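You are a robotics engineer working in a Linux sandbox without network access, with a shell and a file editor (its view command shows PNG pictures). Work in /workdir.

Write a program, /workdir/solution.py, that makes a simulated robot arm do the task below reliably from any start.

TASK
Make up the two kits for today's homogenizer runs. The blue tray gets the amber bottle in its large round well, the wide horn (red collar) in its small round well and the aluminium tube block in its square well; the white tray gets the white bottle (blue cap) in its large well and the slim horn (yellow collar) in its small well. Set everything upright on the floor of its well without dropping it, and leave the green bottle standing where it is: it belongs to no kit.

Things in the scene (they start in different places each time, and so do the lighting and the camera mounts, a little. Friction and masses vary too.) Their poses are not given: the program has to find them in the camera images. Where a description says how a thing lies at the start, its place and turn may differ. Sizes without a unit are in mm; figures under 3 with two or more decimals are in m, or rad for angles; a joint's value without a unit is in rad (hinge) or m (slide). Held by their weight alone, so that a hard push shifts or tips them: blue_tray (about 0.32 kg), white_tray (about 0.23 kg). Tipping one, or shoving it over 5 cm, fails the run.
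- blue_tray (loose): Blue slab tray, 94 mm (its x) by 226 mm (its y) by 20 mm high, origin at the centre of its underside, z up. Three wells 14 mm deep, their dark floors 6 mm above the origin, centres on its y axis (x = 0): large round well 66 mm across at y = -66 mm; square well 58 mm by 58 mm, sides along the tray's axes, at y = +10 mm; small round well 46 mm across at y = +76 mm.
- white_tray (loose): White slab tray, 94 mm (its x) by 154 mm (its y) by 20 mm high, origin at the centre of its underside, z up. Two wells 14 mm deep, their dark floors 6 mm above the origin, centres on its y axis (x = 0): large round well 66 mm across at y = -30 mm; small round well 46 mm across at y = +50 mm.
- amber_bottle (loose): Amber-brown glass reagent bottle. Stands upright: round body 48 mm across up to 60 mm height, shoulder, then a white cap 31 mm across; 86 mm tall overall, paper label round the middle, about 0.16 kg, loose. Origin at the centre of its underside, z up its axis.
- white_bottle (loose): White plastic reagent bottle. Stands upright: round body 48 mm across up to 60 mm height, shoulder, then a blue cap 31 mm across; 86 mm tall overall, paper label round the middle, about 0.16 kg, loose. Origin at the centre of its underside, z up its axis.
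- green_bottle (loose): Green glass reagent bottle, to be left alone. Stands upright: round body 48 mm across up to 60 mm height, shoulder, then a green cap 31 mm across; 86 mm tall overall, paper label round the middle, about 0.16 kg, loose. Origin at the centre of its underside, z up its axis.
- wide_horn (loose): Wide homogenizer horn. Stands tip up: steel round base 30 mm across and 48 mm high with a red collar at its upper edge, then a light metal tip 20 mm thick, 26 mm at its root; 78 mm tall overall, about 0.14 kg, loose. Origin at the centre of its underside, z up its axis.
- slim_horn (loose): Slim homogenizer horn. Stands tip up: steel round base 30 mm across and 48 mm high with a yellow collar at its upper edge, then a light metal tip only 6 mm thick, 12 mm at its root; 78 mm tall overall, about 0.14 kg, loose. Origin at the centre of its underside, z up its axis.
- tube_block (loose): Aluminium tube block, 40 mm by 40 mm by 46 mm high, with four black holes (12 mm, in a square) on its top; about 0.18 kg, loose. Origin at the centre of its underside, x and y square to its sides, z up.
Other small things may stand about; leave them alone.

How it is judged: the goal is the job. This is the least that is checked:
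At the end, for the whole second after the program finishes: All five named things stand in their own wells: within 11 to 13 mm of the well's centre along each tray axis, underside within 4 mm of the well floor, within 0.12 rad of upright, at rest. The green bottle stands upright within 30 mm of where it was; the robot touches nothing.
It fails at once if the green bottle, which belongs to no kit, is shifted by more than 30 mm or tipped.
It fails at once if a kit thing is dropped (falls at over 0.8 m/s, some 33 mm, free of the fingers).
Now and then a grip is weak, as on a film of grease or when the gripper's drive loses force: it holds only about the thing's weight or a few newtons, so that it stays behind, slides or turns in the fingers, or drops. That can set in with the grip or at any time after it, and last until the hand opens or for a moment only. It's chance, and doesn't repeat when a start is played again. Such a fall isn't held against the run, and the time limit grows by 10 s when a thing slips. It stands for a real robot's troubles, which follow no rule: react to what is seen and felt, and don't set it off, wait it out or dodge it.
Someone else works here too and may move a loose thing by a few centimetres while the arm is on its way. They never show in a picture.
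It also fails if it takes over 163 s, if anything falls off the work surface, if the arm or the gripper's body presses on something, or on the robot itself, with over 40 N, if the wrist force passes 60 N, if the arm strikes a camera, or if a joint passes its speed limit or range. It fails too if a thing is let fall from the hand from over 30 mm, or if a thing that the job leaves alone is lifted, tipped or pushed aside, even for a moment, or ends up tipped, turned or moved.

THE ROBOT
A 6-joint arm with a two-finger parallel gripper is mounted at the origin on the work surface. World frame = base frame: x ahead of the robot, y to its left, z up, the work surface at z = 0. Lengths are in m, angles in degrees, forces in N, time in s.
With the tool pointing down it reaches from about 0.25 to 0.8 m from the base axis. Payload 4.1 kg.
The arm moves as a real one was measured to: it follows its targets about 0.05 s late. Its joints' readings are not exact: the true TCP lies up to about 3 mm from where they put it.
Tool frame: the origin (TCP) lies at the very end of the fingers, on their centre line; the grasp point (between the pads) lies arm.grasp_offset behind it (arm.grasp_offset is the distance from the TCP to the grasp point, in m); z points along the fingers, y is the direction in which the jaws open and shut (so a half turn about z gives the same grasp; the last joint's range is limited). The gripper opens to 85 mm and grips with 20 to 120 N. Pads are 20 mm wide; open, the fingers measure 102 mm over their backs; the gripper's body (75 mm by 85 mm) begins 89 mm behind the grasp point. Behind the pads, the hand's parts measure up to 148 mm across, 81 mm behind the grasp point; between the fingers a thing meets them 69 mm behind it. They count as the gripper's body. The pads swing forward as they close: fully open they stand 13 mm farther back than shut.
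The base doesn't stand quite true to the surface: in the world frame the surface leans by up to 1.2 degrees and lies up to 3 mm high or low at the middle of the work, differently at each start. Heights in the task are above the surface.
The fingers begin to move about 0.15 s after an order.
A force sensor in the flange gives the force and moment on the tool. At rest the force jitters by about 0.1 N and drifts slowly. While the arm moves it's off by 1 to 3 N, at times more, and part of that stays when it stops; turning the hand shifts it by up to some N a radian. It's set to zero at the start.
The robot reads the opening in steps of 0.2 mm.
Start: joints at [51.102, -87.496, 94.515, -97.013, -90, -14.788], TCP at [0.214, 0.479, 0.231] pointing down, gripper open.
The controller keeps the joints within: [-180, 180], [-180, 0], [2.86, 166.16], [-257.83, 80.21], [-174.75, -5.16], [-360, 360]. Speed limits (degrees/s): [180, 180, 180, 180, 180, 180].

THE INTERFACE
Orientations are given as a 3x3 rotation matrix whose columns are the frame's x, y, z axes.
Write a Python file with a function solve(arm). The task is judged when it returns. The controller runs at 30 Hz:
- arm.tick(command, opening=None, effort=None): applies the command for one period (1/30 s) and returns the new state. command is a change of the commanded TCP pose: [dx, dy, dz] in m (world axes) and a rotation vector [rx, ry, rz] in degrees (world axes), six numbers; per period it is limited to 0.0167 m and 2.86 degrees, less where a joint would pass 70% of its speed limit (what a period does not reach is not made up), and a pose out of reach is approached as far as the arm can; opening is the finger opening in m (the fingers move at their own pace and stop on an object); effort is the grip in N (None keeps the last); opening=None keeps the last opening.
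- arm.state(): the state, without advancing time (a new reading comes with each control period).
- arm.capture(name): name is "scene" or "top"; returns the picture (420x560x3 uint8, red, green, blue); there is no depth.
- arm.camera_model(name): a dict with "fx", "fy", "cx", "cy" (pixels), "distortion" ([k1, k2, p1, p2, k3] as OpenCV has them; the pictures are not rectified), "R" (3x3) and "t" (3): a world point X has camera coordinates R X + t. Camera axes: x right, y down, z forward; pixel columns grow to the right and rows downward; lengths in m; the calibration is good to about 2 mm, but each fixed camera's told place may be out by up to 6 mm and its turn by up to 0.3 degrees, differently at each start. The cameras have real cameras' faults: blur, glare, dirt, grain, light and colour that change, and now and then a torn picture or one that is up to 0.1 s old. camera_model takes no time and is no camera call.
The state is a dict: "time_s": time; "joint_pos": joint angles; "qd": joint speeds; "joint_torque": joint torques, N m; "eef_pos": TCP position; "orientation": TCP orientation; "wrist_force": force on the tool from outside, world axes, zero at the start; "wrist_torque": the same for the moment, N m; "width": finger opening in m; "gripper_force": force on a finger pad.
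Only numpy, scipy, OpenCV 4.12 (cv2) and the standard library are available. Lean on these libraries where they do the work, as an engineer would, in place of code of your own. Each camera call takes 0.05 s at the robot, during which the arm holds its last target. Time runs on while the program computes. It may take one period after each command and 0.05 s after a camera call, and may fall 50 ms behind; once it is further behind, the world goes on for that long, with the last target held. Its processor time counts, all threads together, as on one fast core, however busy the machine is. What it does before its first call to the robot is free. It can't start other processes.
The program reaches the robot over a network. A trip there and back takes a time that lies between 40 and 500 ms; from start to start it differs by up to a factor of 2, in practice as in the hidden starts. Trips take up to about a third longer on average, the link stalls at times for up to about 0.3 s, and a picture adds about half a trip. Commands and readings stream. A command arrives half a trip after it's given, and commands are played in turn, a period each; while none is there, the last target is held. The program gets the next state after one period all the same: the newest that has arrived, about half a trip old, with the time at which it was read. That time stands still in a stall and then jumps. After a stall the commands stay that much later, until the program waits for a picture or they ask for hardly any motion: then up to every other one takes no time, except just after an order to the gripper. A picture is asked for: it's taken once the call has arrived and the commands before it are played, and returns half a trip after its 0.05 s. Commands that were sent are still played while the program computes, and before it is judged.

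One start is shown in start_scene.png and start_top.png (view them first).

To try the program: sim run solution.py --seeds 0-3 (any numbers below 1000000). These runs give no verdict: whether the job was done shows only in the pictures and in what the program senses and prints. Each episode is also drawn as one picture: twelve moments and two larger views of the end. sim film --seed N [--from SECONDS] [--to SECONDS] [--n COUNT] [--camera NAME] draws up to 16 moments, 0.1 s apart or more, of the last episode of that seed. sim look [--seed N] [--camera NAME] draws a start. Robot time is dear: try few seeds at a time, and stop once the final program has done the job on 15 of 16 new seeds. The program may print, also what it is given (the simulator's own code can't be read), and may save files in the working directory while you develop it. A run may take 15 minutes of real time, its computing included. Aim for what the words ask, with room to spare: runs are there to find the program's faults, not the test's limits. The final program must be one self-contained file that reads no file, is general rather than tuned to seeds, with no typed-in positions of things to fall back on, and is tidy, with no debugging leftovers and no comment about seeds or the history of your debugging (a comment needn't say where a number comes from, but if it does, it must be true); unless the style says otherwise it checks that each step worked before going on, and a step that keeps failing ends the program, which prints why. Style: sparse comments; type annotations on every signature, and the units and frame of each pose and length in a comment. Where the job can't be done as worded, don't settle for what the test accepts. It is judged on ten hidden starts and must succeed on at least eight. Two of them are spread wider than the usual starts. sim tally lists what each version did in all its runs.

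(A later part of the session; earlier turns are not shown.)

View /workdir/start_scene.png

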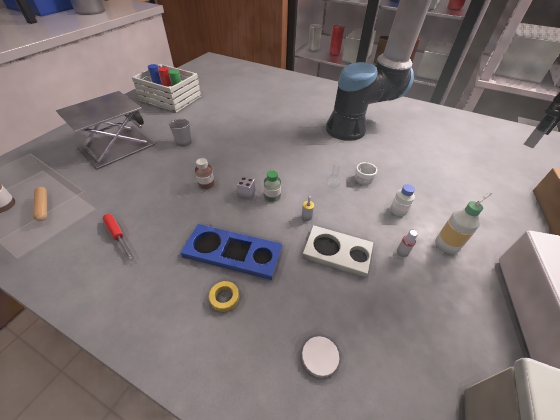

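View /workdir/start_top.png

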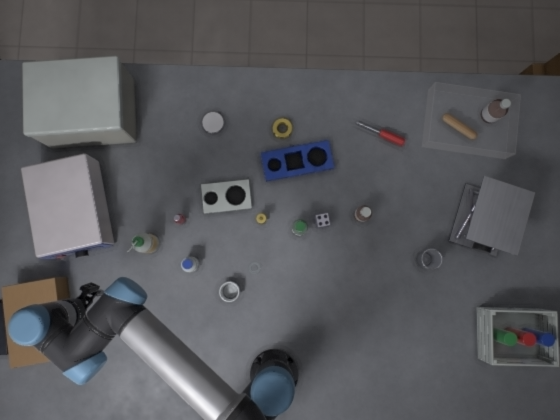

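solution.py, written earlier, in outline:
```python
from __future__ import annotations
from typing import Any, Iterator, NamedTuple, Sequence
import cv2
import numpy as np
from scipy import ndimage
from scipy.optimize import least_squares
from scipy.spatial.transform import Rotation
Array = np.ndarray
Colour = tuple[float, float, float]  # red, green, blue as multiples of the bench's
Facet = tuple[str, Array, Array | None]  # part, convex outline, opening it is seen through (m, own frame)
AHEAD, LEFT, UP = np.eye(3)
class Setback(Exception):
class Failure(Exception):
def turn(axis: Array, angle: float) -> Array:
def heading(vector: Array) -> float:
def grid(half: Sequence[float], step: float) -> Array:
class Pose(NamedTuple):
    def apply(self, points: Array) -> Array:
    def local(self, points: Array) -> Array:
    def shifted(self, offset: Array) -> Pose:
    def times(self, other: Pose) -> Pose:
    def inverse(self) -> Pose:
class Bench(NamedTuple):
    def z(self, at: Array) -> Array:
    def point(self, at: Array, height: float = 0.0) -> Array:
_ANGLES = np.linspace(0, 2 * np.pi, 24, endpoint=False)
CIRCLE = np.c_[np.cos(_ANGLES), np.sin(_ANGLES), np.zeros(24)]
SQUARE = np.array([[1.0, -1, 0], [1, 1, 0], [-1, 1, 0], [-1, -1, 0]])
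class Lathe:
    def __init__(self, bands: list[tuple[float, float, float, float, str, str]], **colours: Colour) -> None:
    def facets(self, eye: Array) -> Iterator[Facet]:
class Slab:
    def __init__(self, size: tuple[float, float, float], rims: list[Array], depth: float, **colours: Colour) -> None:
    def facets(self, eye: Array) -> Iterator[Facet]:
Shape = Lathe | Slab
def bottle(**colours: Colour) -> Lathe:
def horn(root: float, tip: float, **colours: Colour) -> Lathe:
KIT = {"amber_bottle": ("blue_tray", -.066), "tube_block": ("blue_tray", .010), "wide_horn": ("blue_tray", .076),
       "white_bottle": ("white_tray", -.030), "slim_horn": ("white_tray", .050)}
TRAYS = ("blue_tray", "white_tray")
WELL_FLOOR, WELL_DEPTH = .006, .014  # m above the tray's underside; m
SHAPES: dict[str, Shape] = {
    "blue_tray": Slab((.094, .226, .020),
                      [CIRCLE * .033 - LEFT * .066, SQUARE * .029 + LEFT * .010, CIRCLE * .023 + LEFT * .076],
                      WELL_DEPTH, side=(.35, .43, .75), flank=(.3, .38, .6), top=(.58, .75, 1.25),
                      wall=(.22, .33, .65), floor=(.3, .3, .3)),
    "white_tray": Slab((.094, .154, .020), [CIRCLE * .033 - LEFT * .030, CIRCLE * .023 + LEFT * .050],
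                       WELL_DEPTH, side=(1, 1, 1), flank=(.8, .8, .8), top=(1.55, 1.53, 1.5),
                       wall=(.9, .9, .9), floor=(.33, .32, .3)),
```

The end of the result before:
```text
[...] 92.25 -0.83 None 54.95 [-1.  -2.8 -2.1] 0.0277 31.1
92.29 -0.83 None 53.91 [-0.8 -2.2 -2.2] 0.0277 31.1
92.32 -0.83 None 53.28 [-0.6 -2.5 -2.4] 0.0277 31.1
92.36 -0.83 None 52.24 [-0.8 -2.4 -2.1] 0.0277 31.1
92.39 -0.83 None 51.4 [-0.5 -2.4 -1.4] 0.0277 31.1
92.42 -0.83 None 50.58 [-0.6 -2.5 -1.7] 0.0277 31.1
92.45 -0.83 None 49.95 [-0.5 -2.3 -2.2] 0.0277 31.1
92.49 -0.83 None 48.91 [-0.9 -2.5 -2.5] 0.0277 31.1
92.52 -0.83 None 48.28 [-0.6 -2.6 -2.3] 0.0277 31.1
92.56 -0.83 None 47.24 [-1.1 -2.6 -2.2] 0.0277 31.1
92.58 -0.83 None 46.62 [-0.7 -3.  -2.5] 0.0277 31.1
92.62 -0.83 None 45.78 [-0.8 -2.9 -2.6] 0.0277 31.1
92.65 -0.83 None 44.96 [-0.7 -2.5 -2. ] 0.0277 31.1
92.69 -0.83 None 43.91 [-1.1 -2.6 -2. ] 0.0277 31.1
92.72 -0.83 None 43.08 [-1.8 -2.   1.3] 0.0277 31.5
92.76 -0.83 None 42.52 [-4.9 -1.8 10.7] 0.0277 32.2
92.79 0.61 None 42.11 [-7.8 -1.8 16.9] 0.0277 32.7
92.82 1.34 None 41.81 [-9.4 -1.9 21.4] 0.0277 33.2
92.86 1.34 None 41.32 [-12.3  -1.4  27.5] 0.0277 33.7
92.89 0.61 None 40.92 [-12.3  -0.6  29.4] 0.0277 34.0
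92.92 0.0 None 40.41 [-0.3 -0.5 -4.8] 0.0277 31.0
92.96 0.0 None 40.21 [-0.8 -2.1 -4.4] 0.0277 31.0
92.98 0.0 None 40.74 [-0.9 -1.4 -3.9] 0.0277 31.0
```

```bash
cd /workdir; cat > rl.py <<'E'
import os; os.environ['OPENBLAS_NUM_THREADS']='1'
import pickle,time
from solution import *
def load(s):
    d=pickle.load(open(f'data/run{s}.pkl','rb'))
    cams={}
    for n,m in d['cam'].items():
        cams[n]=Camera(np.array([[m['fx'],0,m['cx']],[0,m['fy'],m['cy']],[0,0,1]]),m['distortion'],Pose(*d['cal'][n]),.8 if n=='top' else .55)
    L=[]
    if 'looks' in d:
        for n,st,im in d['looks']:
            im=cv2.imdecode(im,1);L.append((n,st,View(cams[n],relative_to_bench(im.astype(np.float32))),im))
    else:
      for i in range(0,len(d['shots']),3):
        n,st,_=d['shots'][i+2];im=np.median([x[2] for x in d['shots'][i:i+3]],0).astype(np.float32)
        L.append((n,st,View(cams[n],relative_to_bench(im)),im.astype(np.uint8)))
    return d,L,Bench(*d['bench'])
E
cat > t7.py <<'E'
from rl import *
rows=[]
for s in (1,3):
    d,L,b=load(s)
    held=[l for l in L if l[0]=='scene' and l[1]['gripper_force']>5];T=[]
    for k,n in enumerate(KIT):
        sh=SHAPES[n];g=held[2*k][1];G=Pose(g['eef_pos'],g['orientation'])
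        inh=G.inverse().times(Pose(b.point(G.p),turn(UP,heading(G.R[:,0]))))
        out=f'{s} {n:13s}'
        for _,st,v,im in held[2*k:2*k+2]:
            H=Pose(st['eef_pos'],st['orientation']);P=H.times(inh)
            sc,Q=best_match(sh,[P],[v],grid((.015,.015),.001));Q=refine(sh,Q,[v],SLIDE)
            out+=f' | yaw {np.degrees(heading(H.R[:,0])):4.0f} sc {sc:.2f} world {((Q.p-P.p)[:2]*1e3).round(1)} tool {((Q.p-P.p)@H.R*1e3).round(1)[:2]}'
            c=v.camera.project(middle(sh,P));T.append(cv2.resize(cv2.getRectSubPix(im,(64,90),tuple(c))[...,::-1],None,fx=3,fy=3,interpolation=cv2.INTER_CUBIC))
        tr,y=KIT[n];print(out,'final',((d['poses'][n][0]-Pose(*d['poses'][tr]).apply(LEFT*y))[:2]*1e3).round(1))
    rows.append(np.hstack(T))
cv2.imwrite('pics/z.png',np.vstack(rows))
E
python3 t7.py; awk '/^seed 2: /,/^seed 3: /' run_1-3.log | grep -E "room|\[ *-?[0-9.]+ +-?[0-9.]+ +0\. *\]$" | grep -vE "\[ *-?0\.[0-9]* +-?0\.[0-9]* +0\. *\]$"
```

View /workdir/pics/z.png

```text
1 amber_bottle  | yaw   -0 sc 0.66 world [-0.5 -3.3] tool [-0.5  3.3] | yaw   40 sc 0.59 world [ 1.  -4.5] tool [-2.1  4. ] final [ 0.2 -5. ]
1 tube_block    | yaw  -22 sc 0.49 world [-0.2 -0.3] tool [-0.1  0.4] | yaw  -77 sc 0.09 world [4.6 5. ] tool [-3.8 -5.6] final [4.  4.8]
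1 wide_horn     | yaw   -0 sc 0.68 world [ 0.7 -2.4] tool [0.7 2.4] | yaw  -80 sc 0.19 world [4.9 4.9] tool [-3.9 -5.7] final [3.3 4.6]
1 white_bottle  | yaw   30 sc 0.74 world [ 2.9 -3.7] tool [0.6 4.6] | yaw    0 sc 0.63 world [ 0.2 -2.7] tool [0.2 2.7] final [ 1.8 -1.8]
1 slim_horn     | yaw   30 sc 0.79 world [ 3.  -4.7] tool [0.2 5.6] | yaw  -60 sc 0.20 world [ 2.2 -0.8] tool [ 1.8 -1.5] final [3.3 1.3]
3 amber_bottle  | yaw   10 sc 0.76 world [ 0.9 -4.1] tool [0.2 4.1] | yaw   40 sc 0.68 world [ 1.1 -2.1] tool [-0.5  2.3] final [ 1.  -1.4]
3 tube_block    | yaw    3 sc 0.27 world [ 1.3 -6.4] tool [1.  6.5] | yaw  -87 sc 0.23 world [25.1 23.7] tool [-22.5 -26.2] final [-2.2 -8. ]
3 wide_horn     | yaw   40 sc 0.59 world [ 2.7 -3.1] tool [0.  4.1] | yaw   70 sc 0.27 world [0.6 0.5] tool [0.7 0.4] final [-1.   1.1]
3 white_bottle  | yaw    0 sc 0.73 world [-0.1 -5.2] tool [-0.1  5.2] | yaw   -0 sc 0.66 world [ 0.9 -4.6] tool [0.9 4.6] final [ 0.2 -4.4]
3 slim_horn     | yaw   30 sc 0.87 world [ 2.3 -3.2] tool [0.4 3.9] | yaw  -70 sc 0.30 world [-1.  -9.4] tool [8.5 4.1] final [ 0.2 -6.8]
       room amber_bottle 0.036 [40.  0.]
       amber_bottle 0.83 [ 0.5007 -0.3661 -0.0063] [16.6 -9.   0. ]
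       room amber_bottle 0.029 [40.  0.]
       room amber_bottle 0.086 [10.  0.]
       amber_bottle 0.61 [0.6264 0.1189 0.0075] [ 2.6 -3.9  0. ]
       room tube_block 0.069 [12.  0.]
       room tube_block 0.033 [79.  0.]
       tube_block 0.38 [0.6379 0.1932 0.0087] [-0.7 -4.   0. ]
       room wide_horn 1.0 [40.  0.]
       room wide_horn 0.028 [60.  0.]
       wide_horn 0.44 [0.6512 0.2601 0.0098] [-0.3 -1.5  0. ]
       room white_bottle 0.082 [0. 0.]
       room white_bottle 1.0 [30.  0.]
       white_bottle 0.68 [ 0.5444 -0.1358  0.0033] [ 0.  -4.9  0. ]
       room slim_horn 0.07 [10.  0.]
       room slim_horn 0.025 [40.  0.]
       slim_horn 0.75 [ 0.5623 -0.0571  0.0046] [ 0.5 -4.3  0. ]
```

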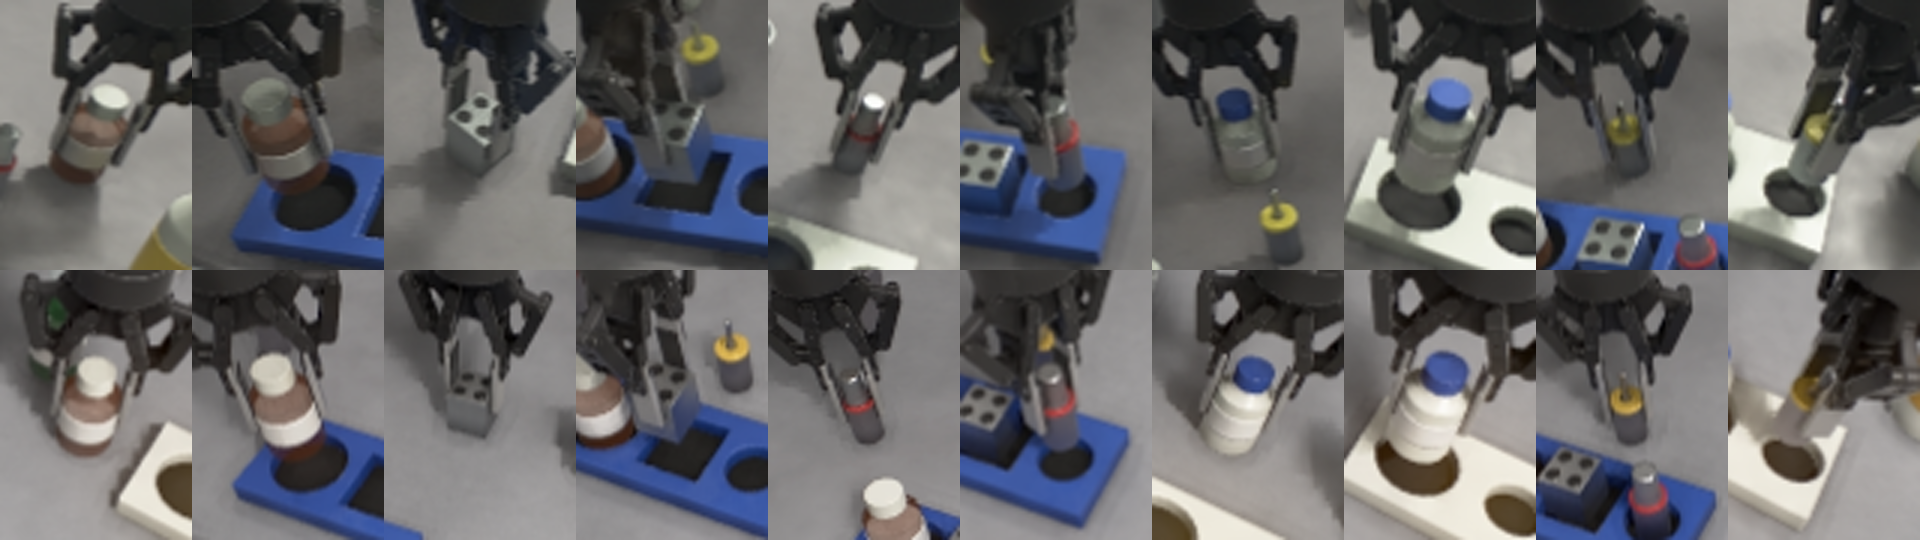

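```bash
cd /workdir; cat > t8.py <<'E'
from rl import *
import io,contextlib,solution
from multiprocessing import Pool
class Fake:
    def __init__(s,cam): s.cam=cam;s.i=0
    def camera_model(s,n): return s.cam[n]
    def capture(s,n): s.i+=1;return s.img[n][s.i%3]
def prep(s):
    d=pickle.load(open(f'data/s{s}.pkl','rb'));f=Fake(d['cam']);f.img=d['img'];e=Eyes(f);w=World(e)
    with contextlib.redirect_stdout(io.StringIO()): w.first_survey([])
    return e.look('top'),e.look('scene'),e.bench,w.poses
def wash(g,c=None): return Lathe([(0,g[0],g[1],g[0],'body','body'),(g[1],g[0],g[2],g[0],'label','label'),(g[2],g[0],g[3],g[0],'body','body'),(g[3],g[0],g[4],.014,'shoulder','shoulder'),(g[4],g[6],g[5],g[6],'cap','cap')],body=(1.05,1.05,1.03),label=(1.1,.88,.45),shoulder=(1.35,1.35,1.33),cap=(.5,.95,.55))
def cup(g): return Lathe([(0,g[0],g[2],g[1],'wall','rim'),(g[2],g[1]-.002,g[2]+.0001,g[1]-.002,'inside','inside')],wall=(.62,.62,.62),rim=(1.25,1.25,1.25),inside=(.68,.68,.68))
if __name__=='__main__':
  D=Pool(4).map(prep,range(30));pickle.dump(D,open('data/D.pkl','wb'))
  T=[]
  for mk,g,at,st in((wash,[.03,.028,.085,.11,.135,.153,.016],(.42,.39),[.001,.003,.003,.003,.003,.003,.001]),(cup,[.025,.031,.075],(.35,-.47),[.001,.001,.003])):
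    def ev(g):
        sh=mk(g);return [best_match(sh,[Pose(b.point(np.array(at)),np.eye(3))],[t,s],grid((.13,.09),.002)) for t,s,b,_ in D[:24:2]]
    best=np.mean([r[0] for r in ev(g)])
    for it in range(5):
        for i in range(len(g)):
            for sg in(1,-1):
                h=list(g);h[i]+=sg*st[i];v=np.mean([r[0] for r in ev(h)])
                if v>best: best,g=v,h;break
    print(np.round(g,4),best);sh=mk(g)
    for k,(t,s,b,P) in enumerate(D):
        sc,p=best_match(sh,[Pose(b.point(np.array(at)),np.eye(3))],[t,s],grid((.13,.09),.002))
        print(k,round(sc,2),p.p.round(3),round(min(np.linalg.norm((P[n].p-p.p)[:2]) for n in KIT),3),end=' | ')
        if k in (7,17,20,22):
          for v in (t,s):
            c=np.rint(v.camera.project(middle(sh,p)+UP*.015)).astype(int);box=np.r_[c-(30,45),c+(30,45)]
            im=np.clip((crop(v.image,box)@np.linalg.inv(FEATURES).T+1)*120,0,255).astype(np.uint8)[...,::-1]
            im=cv2.resize(im,None,fx=4,fy=4,interpolation=cv2.INTER_CUBIC)
            for q in np.r_[sh.points,[(0,0,z) for z in (.16,.18,.2)]]: cv2.circle(im,tuple(np.rint((v.camera.project(p.apply(q))-box[:2]+.5)*4).astype(int)),1,(255,0,255),-1)
            T.append(im)
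    print()
  cv2.imwrite('pics/z.png',np.vstack([np.hstack(T[:8]),np.hstack(T[8:])]))
  A=np.array([P[n].p for *_,P in D for n in KIT]);print(A.min(0),A.max(0),np.hypot(A[:,0],A[:,1]).min(),np.hypot(A[:,0],A[:,1]).max())
E
python3 t8.py
```

View /workdir/pics/z.png

```text
[0.029 0.028 0.079 0.095 0.126 0.141 0.012] 0.7363520264625549
0 0.69 [0.442 0.456 0.008] 0.142 | 1 0.75 [0.424 0.428 0.001] 0.157 | 2 0.65 [0.428 0.434 0.005] 0.177 | 3 0.68 [ 0.448  0.422 -0.001] 0.148 | 4 0.73 [0.462 0.448 0.003] 0.109 | 5 0.64 [0.47  0.418 0.008] 0.087 | 6 0.72 [0.386 0.46  0.002] 0.223 | 7 0.74 [0.408 0.42  0.006] 0.126 | 8 0.8 [ 0.382  0.448 -0.002] 0.124 | 9 0.69 [0.46  0.472 0.002] 0.107 | 10 0.7 [0.37  0.42  0.005] 0.102 | 11 0.77 [ 0.43   0.454 -0.003] 0.257 | 12 0.8 [ 0.38   0.42  -0.006] 0.149 | 13 0.59 [0.456 0.426 0.002] 0.097 | 14 0.78 [ 0.442  0.464 -0.002] 0.096 | 15 0.78 [0.37  0.438 0.006] 0.148 | 16 0.72 [ 0.444  0.45  -0.003] 0.135 | 17 0.66 [0.434 0.42  0.005] 0.112 | 18 0.74 [ 0.426  0.44  -0.001] 0.155 | 19 0.79 [0.332 0.436 0.004] 0.107 | 20 0.78 [ 0.426  0.414 -0.006] 0.128 | 21 0.72 [0.38  0.414 0.001] 0.198 | 22 0.73 [ 0.458  0.43  -0.001] 0.092 | 23 0.78 [ 0.408  0.432 -0.003] 0.145 | 24 0.61 [0.438 0.422 0.004] 0.093 | 25 0.77 [ 0.434  0.42  -0.001] 0.167 | 26 0.75 [ 0.422  0.432 -0.001] 0.157 | 27 0.76 [0.41  0.458 0.004] 0.137 | 28 0.77 [0.448 0.456 0.001] 0.264 | 29 0.7 [ 0.442  0.402 -0.007] 0.203 | 
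[0.029 0.03  0.075] 0.6181058833996455
0 0.56 [ 0.332 -0.446 -0.004] 0.287 | 1 0.63 [ 0.332 -0.472 -0.   ] 0.277 | 2 0.6 [ 0.382 -0.468 -0.009] 0.158 | 3 0.77 [ 0.364 -0.454 -0.005] 0.201 | 4 0.67 [ 0.362 -0.486  0.003] 0.097 | 5 0.65 [ 0.328 -0.436 -0.007] 0.183 | 6 0.65 [ 0.386 -0.462  0.001] 0.285 | 7 0.78 [ 0.368 -0.454 -0.007] 0.148 | 8 0.63 [ 0.408 -0.482  0.002] 0.232 | 9 0.51 [ 0.292 -0.514  0.002] 0.104 | 10 0.61 [ 0.39  -0.458 -0.002] 0.3 | 11 0.52 [ 0.324 -0.51   0.001] 0.233 | 12 0.51 [ 0.36  -0.518  0.003] 0.306 | 13 0.61 [ 0.406 -0.464 -0.   ] 0.109 | 14 0.7 [ 0.312 -0.466  0.002] 0.281 | 15 0.52 [ 0.364 -0.482 -0.009] 0.146 | 16 0.59 [ 0.364 -0.498  0.003] 0.198 | 17 0.73 [ 0.35  -0.47  -0.008] 0.264 | 18 0.65 [ 0.36  -0.45  -0.005] 0.24 | 19 0.56 [ 0.352 -0.516 -0.005] 0.368 | 20 0.62 [ 0.398 -0.488  0.005] 0.094 | 21 0.76 [ 0.338 -0.482  0.006] 0.209 | 22 0.63 [ 0.344 -0.502  0.004] 0.155 | 23 0.55 [ 0.374 -0.498  0.003] 0.246 | 24 0.58 [ 0.352 -0.512 -0.007] 0.237 | 25 0.63 [ 0.318 -0.47   0.006] 0.22 | 26 0.71 [ 0.33 -0.47 -0.  ] 0.241 | 27 0.55 [ 0.376 -0.462 -0.007] 0.161 | 28 0.55 [ 0.328 -0.466 -0.002] 0.234 | 29 0.61 [ 0.352 -0.464  0.009] 0.084 | 
[ 0.28295575 -0.46815336 -0.00860777] [0.61043806 0.41674492 0.00919235] 0.4208767643856715 0.7169811113683879
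```

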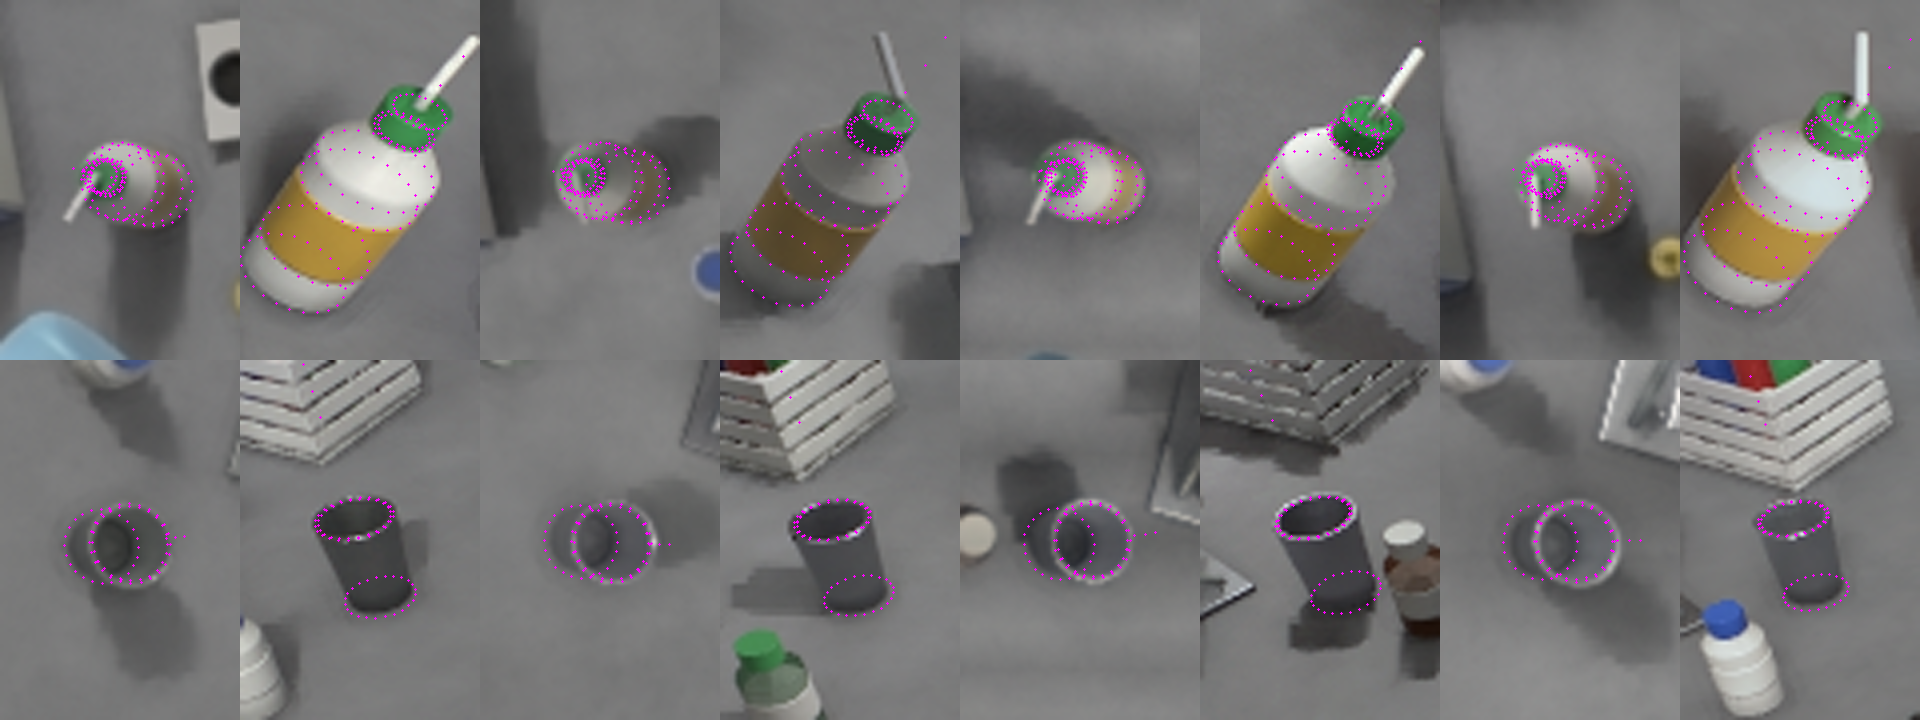

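```bash
cd /workdir; cat > t9.py <<'E'
from rl import *
def unblue(view,tray):
    blue=palette(SHAPES['blue_tray'])[2]
    inside=silhouettes({'blue_tray':tray},view,2)
    im=view.image.copy();px=im[inside]
    al=px[:,1:]@blue[1:]/(blue[1:]@blue[1:])
    ref=np.median(px[al>.6*np.percentile(al,90)],0)
    share=np.clip(px[:,1:]@ref[1:]/(ref[1:]@ref[1:]),0,1.3)
    im[inside]=px-share[:,None]*ref
    return View(view.camera,im)
TILT=np.eye(6)[3:5]*.03;RISE=np.eye(6)[2:3]*.001
T=[]
for s in (1,3):
    d,L,b=load(s);P={n:Pose(*p) for n,p in d['poses'].items()}
    tops=[i for i,l in enumerate(L) if l[0]=='top']
    for tag,i in(('empty',tops[3]),('full',tops[-1])):
        V=[unblue(L[i+k][2],P['blue_tray']) for k in(0,1)]
        for n in KIT:
            sh=SHAPES[n];sc,p=best_match(sh,[P[n]],V,grid((.012,.012),.002))
            q=refine(sh,p,V,np.r_[SLIDE,RISE,TILT,SPIN] if n=='tube_block' else np.r_[SLIDE,RISE,TILT])
            print(s,tag,n,round(sc,2),[round(likeness(sh,p,v),2) for v in V],((middle(sh,q)-middle(sh,P[n]))*1e3).round(1),np.degrees(np.arccos(q.R[2,2])).round(1))
    for v in V:
        c=v.camera.project(P['blue_tray'].p).astype(int)
        T.append(cv2.resize(np.clip((crop(v.image,np.r_[c-60,c+60])@np.linalg.inv(FEATURES).T+1)*120,0,255).astype(np.uint8)[...,::-1],None,fx=4,fy=4))
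cv2.imwrite('pics/z.png',np.hstack(T))
shots,cam=pickle.load(open('data/c11.pkl','rb'))
im=np.hstack([shots[0][1][n][0][120:320,150:430,::-1] for n in('top','scene')])
cv2.imwrite('pics/z.png',np.vstack([np.hstack(T),cv2.resize(im,(1920,686))]))
E
python3 t9.py
```

View /workdir/pics/z.png

```text
1 empty amber_bottle 0.3 [0.47, 0.19] [  9.6 -10.   -3.4] 15.2
1 empty tube_block 0.27 [0.23, 0.34] [-5.1 -2.7 -9.4] 17.3
1 empty wide_horn 0.46 [0.43, 0.54] [ 1.7 -2.8 -1.6] 12.6
1 empty white_bottle 0.03 [0.01, 0.07] [-9.   7.4 -3.6] 4.7
1 empty slim_horn 0.23 [0.17, 0.33] [-7.2  5.3 -1.3] 0.6
1 full amber_bottle 0.74 [0.69, 0.78] [-0.7 -0.5 -1.1] 0.8
1 full tube_block 0.6 [0.46, 0.75] [-0.4  0.  -0.5] 1.4
1 full wide_horn 0.68 [0.67, 0.72] [ 0.6 -0.   1.8] 3.5
1 full white_bottle 0.67 [0.69, 0.66] [0.6 2.2 1.7] 4.0
1 full slim_horn 0.77 [0.8, 0.74] [-0.2  0.8  1.1] 5.6
3 empty amber_bottle 0.26 [0.41, 0.19] [ 10.1 -10.9   1.2] 14.6
3 empty tube_block 0.29 [0.22, 0.39] [3.8 9.4 0.2] 14.6
3 empty wide_horn 0.47 [0.5, 0.49] [ 7.3  1.7 -3.7] 17.9
3 empty white_bottle 0.0 [-0.02, 0.09] [-7.7 -6.1  0.2] 12.6
3 empty slim_horn 0.3 [0.27, 0.35] [ 1.9 14.8  2.1] 2.4
3 full amber_bottle 0.77 [0.73, 0.81] [0.4 0.4 0.8] 0.5
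3 full tube_block 0.54 [0.54, 0.54] [ 1.1 -0.7 -1.4] 3.0
3 full wide_horn 0.72 [0.76, 0.68] [2.1 1.2 3.8] 2.7
3 full white_bottle 0.64 [0.53, 0.75] [-0.2  0.7  0.1] 1.8
3 full slim_horn 0.79 [0.76, 0.81] [0.5 0.2 2.7] 8.2
```

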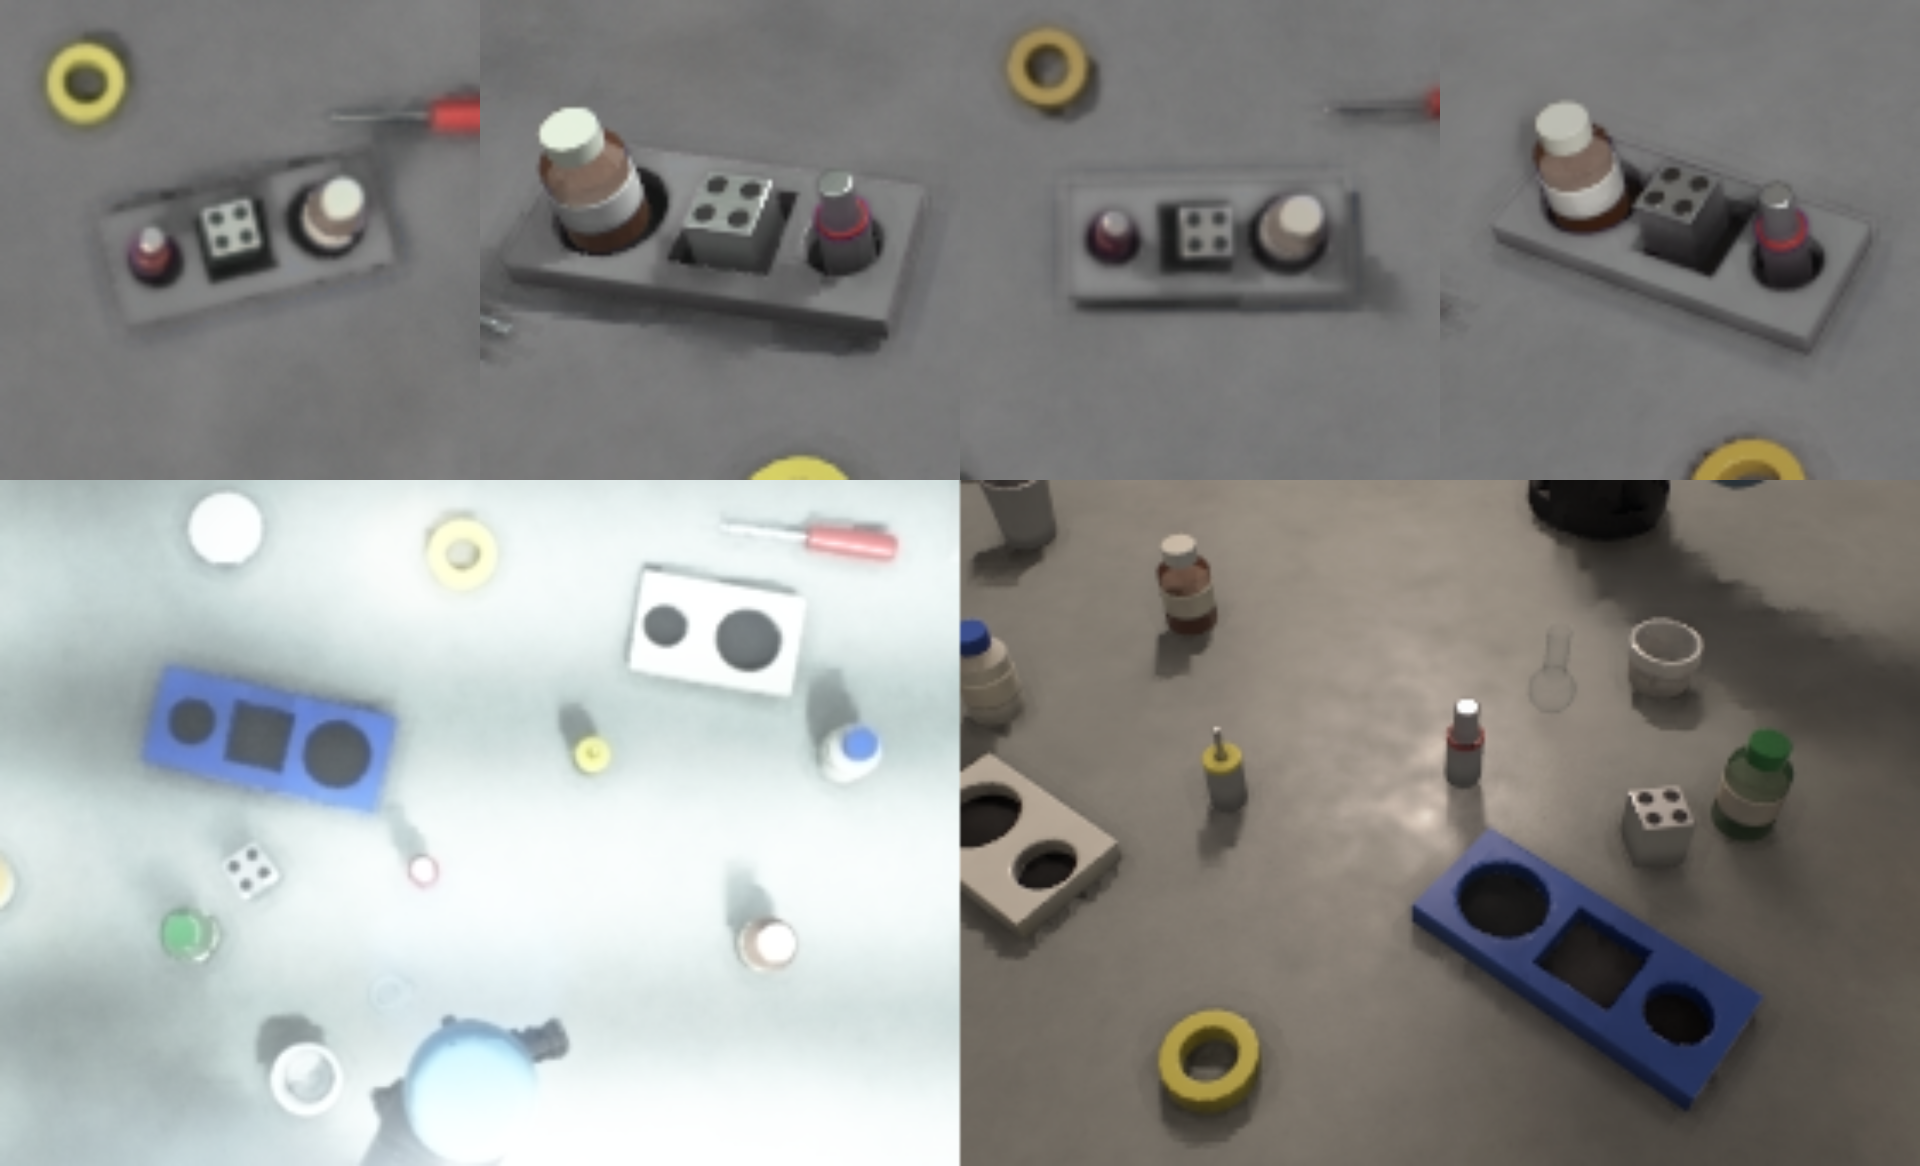

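```bash
cd /workdir; cat > t10.py <<'E'
from rl import *
import solution as S
from multiprocessing import Pool
D=pickle.load(open('data/D.pkl','rb'))
def mk(hp,sg,k):
    def sharp(im):
        o=im*np.float32([1,k,k]);o[...,0]-=hp*cv2.GaussianBlur(im[...,0],(0,0),sg,borderType=cv2.BORDER_REPLICATE);return o
    def mm(shape,pose,view,offsets):
        box = window(shape, pose, view.camera)
        cover = coverage(shape, pose, view.camera, box)
        mask = surround(cover)
        template = sharp(cover @ palette(shape)) * mask[..., None]
        template[..., 0] -= mask * template[..., 0].sum() / mask.sum()
        shift = view.camera.project(middle(shape, pose) + offsets) - view.camera.project(middle(shape, pose))
        low, high = np.floor(shift.min((0, 1))).astype(int), np.ceil(shift.max((0, 1))).astype(int)
        area = crop(view.image, box + np.r_[low, high])
        product = cv2.matchTemplate(area, template, cv2.TM_CCORR)
        energy = cv2.matchTemplate((area ** 2).sum(-1), mask, cv2.TM_CCORR)
        energy -= cv2.matchTemplate(area[..., 0].copy(), mask, cv2.TM_CCORR) ** 2 / mask.sum()
        own = (template ** 2).sum()
        score = product / np.sqrt(own * (np.maximum(energy, 0) + .03 * own))
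        return cv2.remap(score, (shift - low).astype(np.float32), None, cv2.INTER_LINEAR, borderMode=cv2.BORDER_REPLICATE)
    return sharp,mm
def test(a):
    sharp,mm=mk(*a);out=[]
    for n in ('amber_bottle','white_bottle','wide_horn','slim_horn','tube_block'):
        sh=SHAPES[n];tr=[];fa=[]
        for t,s,b,P in D:
            V=[View(v.camera,sharp(v.image)) for v in(t,s)];half=SEARCH_HALF/(3,5);offs=grid(half,.003);f=0
            tr.append(np.mean([mm(sh,P[n],v,grid((.002,.002),.002)) for v in V],0).max())
            for tile in np.ndindex(3,5):
                c=b.point(SEARCH_MIDDLE-SEARCH_HALF+half*(2*np.array(tile)+1))
                m=np.mean([mm(sh,Pose(c,P[n].R),v,offs) for v in V],0)
                m[np.linalg.norm((c+offs-P[n].p)[...,:2],axis=-1)<.025]=0;f=max(f,m.max())
            fa.append(f)
        tr,fa=np.array(tr),np.array(fa);out.append(f'{n[:7]} T{np.median(tr):.2f}/{tr.min():.2f} F{np.median(fa):.2f}/{fa.max():.2f} m{(tr-fa).min():.2f}')
    return a,out
for a,o in Pool(4).map(test,[(0,2,1),(0,2,1.6),(.7,2.5,.6),(.7,2.5,1),(.9,2.5,.5),(.9,2.5,.9),(.9,1.6,.4),(.9,1.6,.7)]): print(a,' | '.join(o))
E
python3 t10.py
```

```text
(0, 2, 1) amber_b T0.83/0.64 F0.51/0.59 m0.18 | white_b T0.83/0.66 F0.42/0.48 m0.18 | wide_ho T0.80/0.64 F0.51/0.60 m0.10 | slim_ho T0.91/0.80 F0.64/0.68 m0.16 | tube_bl T0.68/0.58 F0.32/0.40 m0.25
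(0, 2, 1.6) amber_b T0.84/0.68 F0.53/0.60 m0.17 | white_b T0.89/0.76 F0.49/0.56 m0.20 | wide_ho T0.82/0.69 F0.50/0.55 m0.17 | slim_ho T0.94/0.84 F0.68/0.72 m0.16 | tube_bl T0.67/0.51 F0.32/0.40 m0.18
(0.7, 2.5, 0.6) amber_b T0.83/0.62 F0.40/0.47 m0.25 | white_b T0.85/0.72 F0.43/0.50 m0.22 | wide_ho T0.79/0.63 F0.40/0.45 m0.22 | slim_ho T0.90/0.79 F0.61/0.65 m0.16 | tube_bl T0.78/0.68 F0.25/0.31 m0.44
(0.7, 2.5, 1) amber_b T0.83/0.67 F0.47/0.54 m0.21 | white_b T0.90/0.80 F0.49/0.58 m0.22 | wide_ho T0.81/0.69 F0.44/0.47 m0.22 | slim_ho T0.93/0.84 F0.67/0.70 m0.16 | tube_bl T0.77/0.64 F0.24/0.31 m0.42
(0.9, 2.5, 0.5) amber_b T0.82/0.60 F0.36/0.42 m0.25 | white_b T0.85/0.74 F0.43/0.50 m0.23 | wide_ho T0.77/0.63 F0.35/0.39 m0.27 | slim_ho T0.89/0.79 F0.60/0.64 m0.17 | tube_bl T0.81/0.71 F0.25/0.30 m0.46
(0.9, 2.5, 0.9) amber_b T0.82/0.66 F0.45/0.52 m0.22 | white_b T0.91/0.81 F0.49/0.59 m0.23 | wide_ho T0.81/0.70 F0.44/0.47 m0.23 | slim_ho T0.93/0.84 F0.67/0.71 m0.16 | tube_bl T0.80/0.67 F0.24/0.30 m0.45
(0.9, 1.6, 0.4) amber_b T0.79/0.61 F0.36/0.41 m0.26 | white_b T0.85/0.73 F0.45/0.53 m0.20 | wide_ho T0.75/0.62 F0.36/0.39 m0.26 | slim_ho T0.89/0.79 F0.61/0.65 m0.15 | tube_bl T0.83/0.72 F0.23/0.28 m0.47
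(0.9, 1.6, 0.7) amber_b T0.81/0.67 F0.46/0.53 m0.20 | white_b T0.91/0.81 F0.50/0.59 m0.21 | wide_ho T0.79/0.69 F0.46/0.49 m0.22 | slim_ho T0.93/0.84 F0.68/0.72 m0.15 | tube_bl T0.82/0.70 F0.23/0.28 m0.48
```

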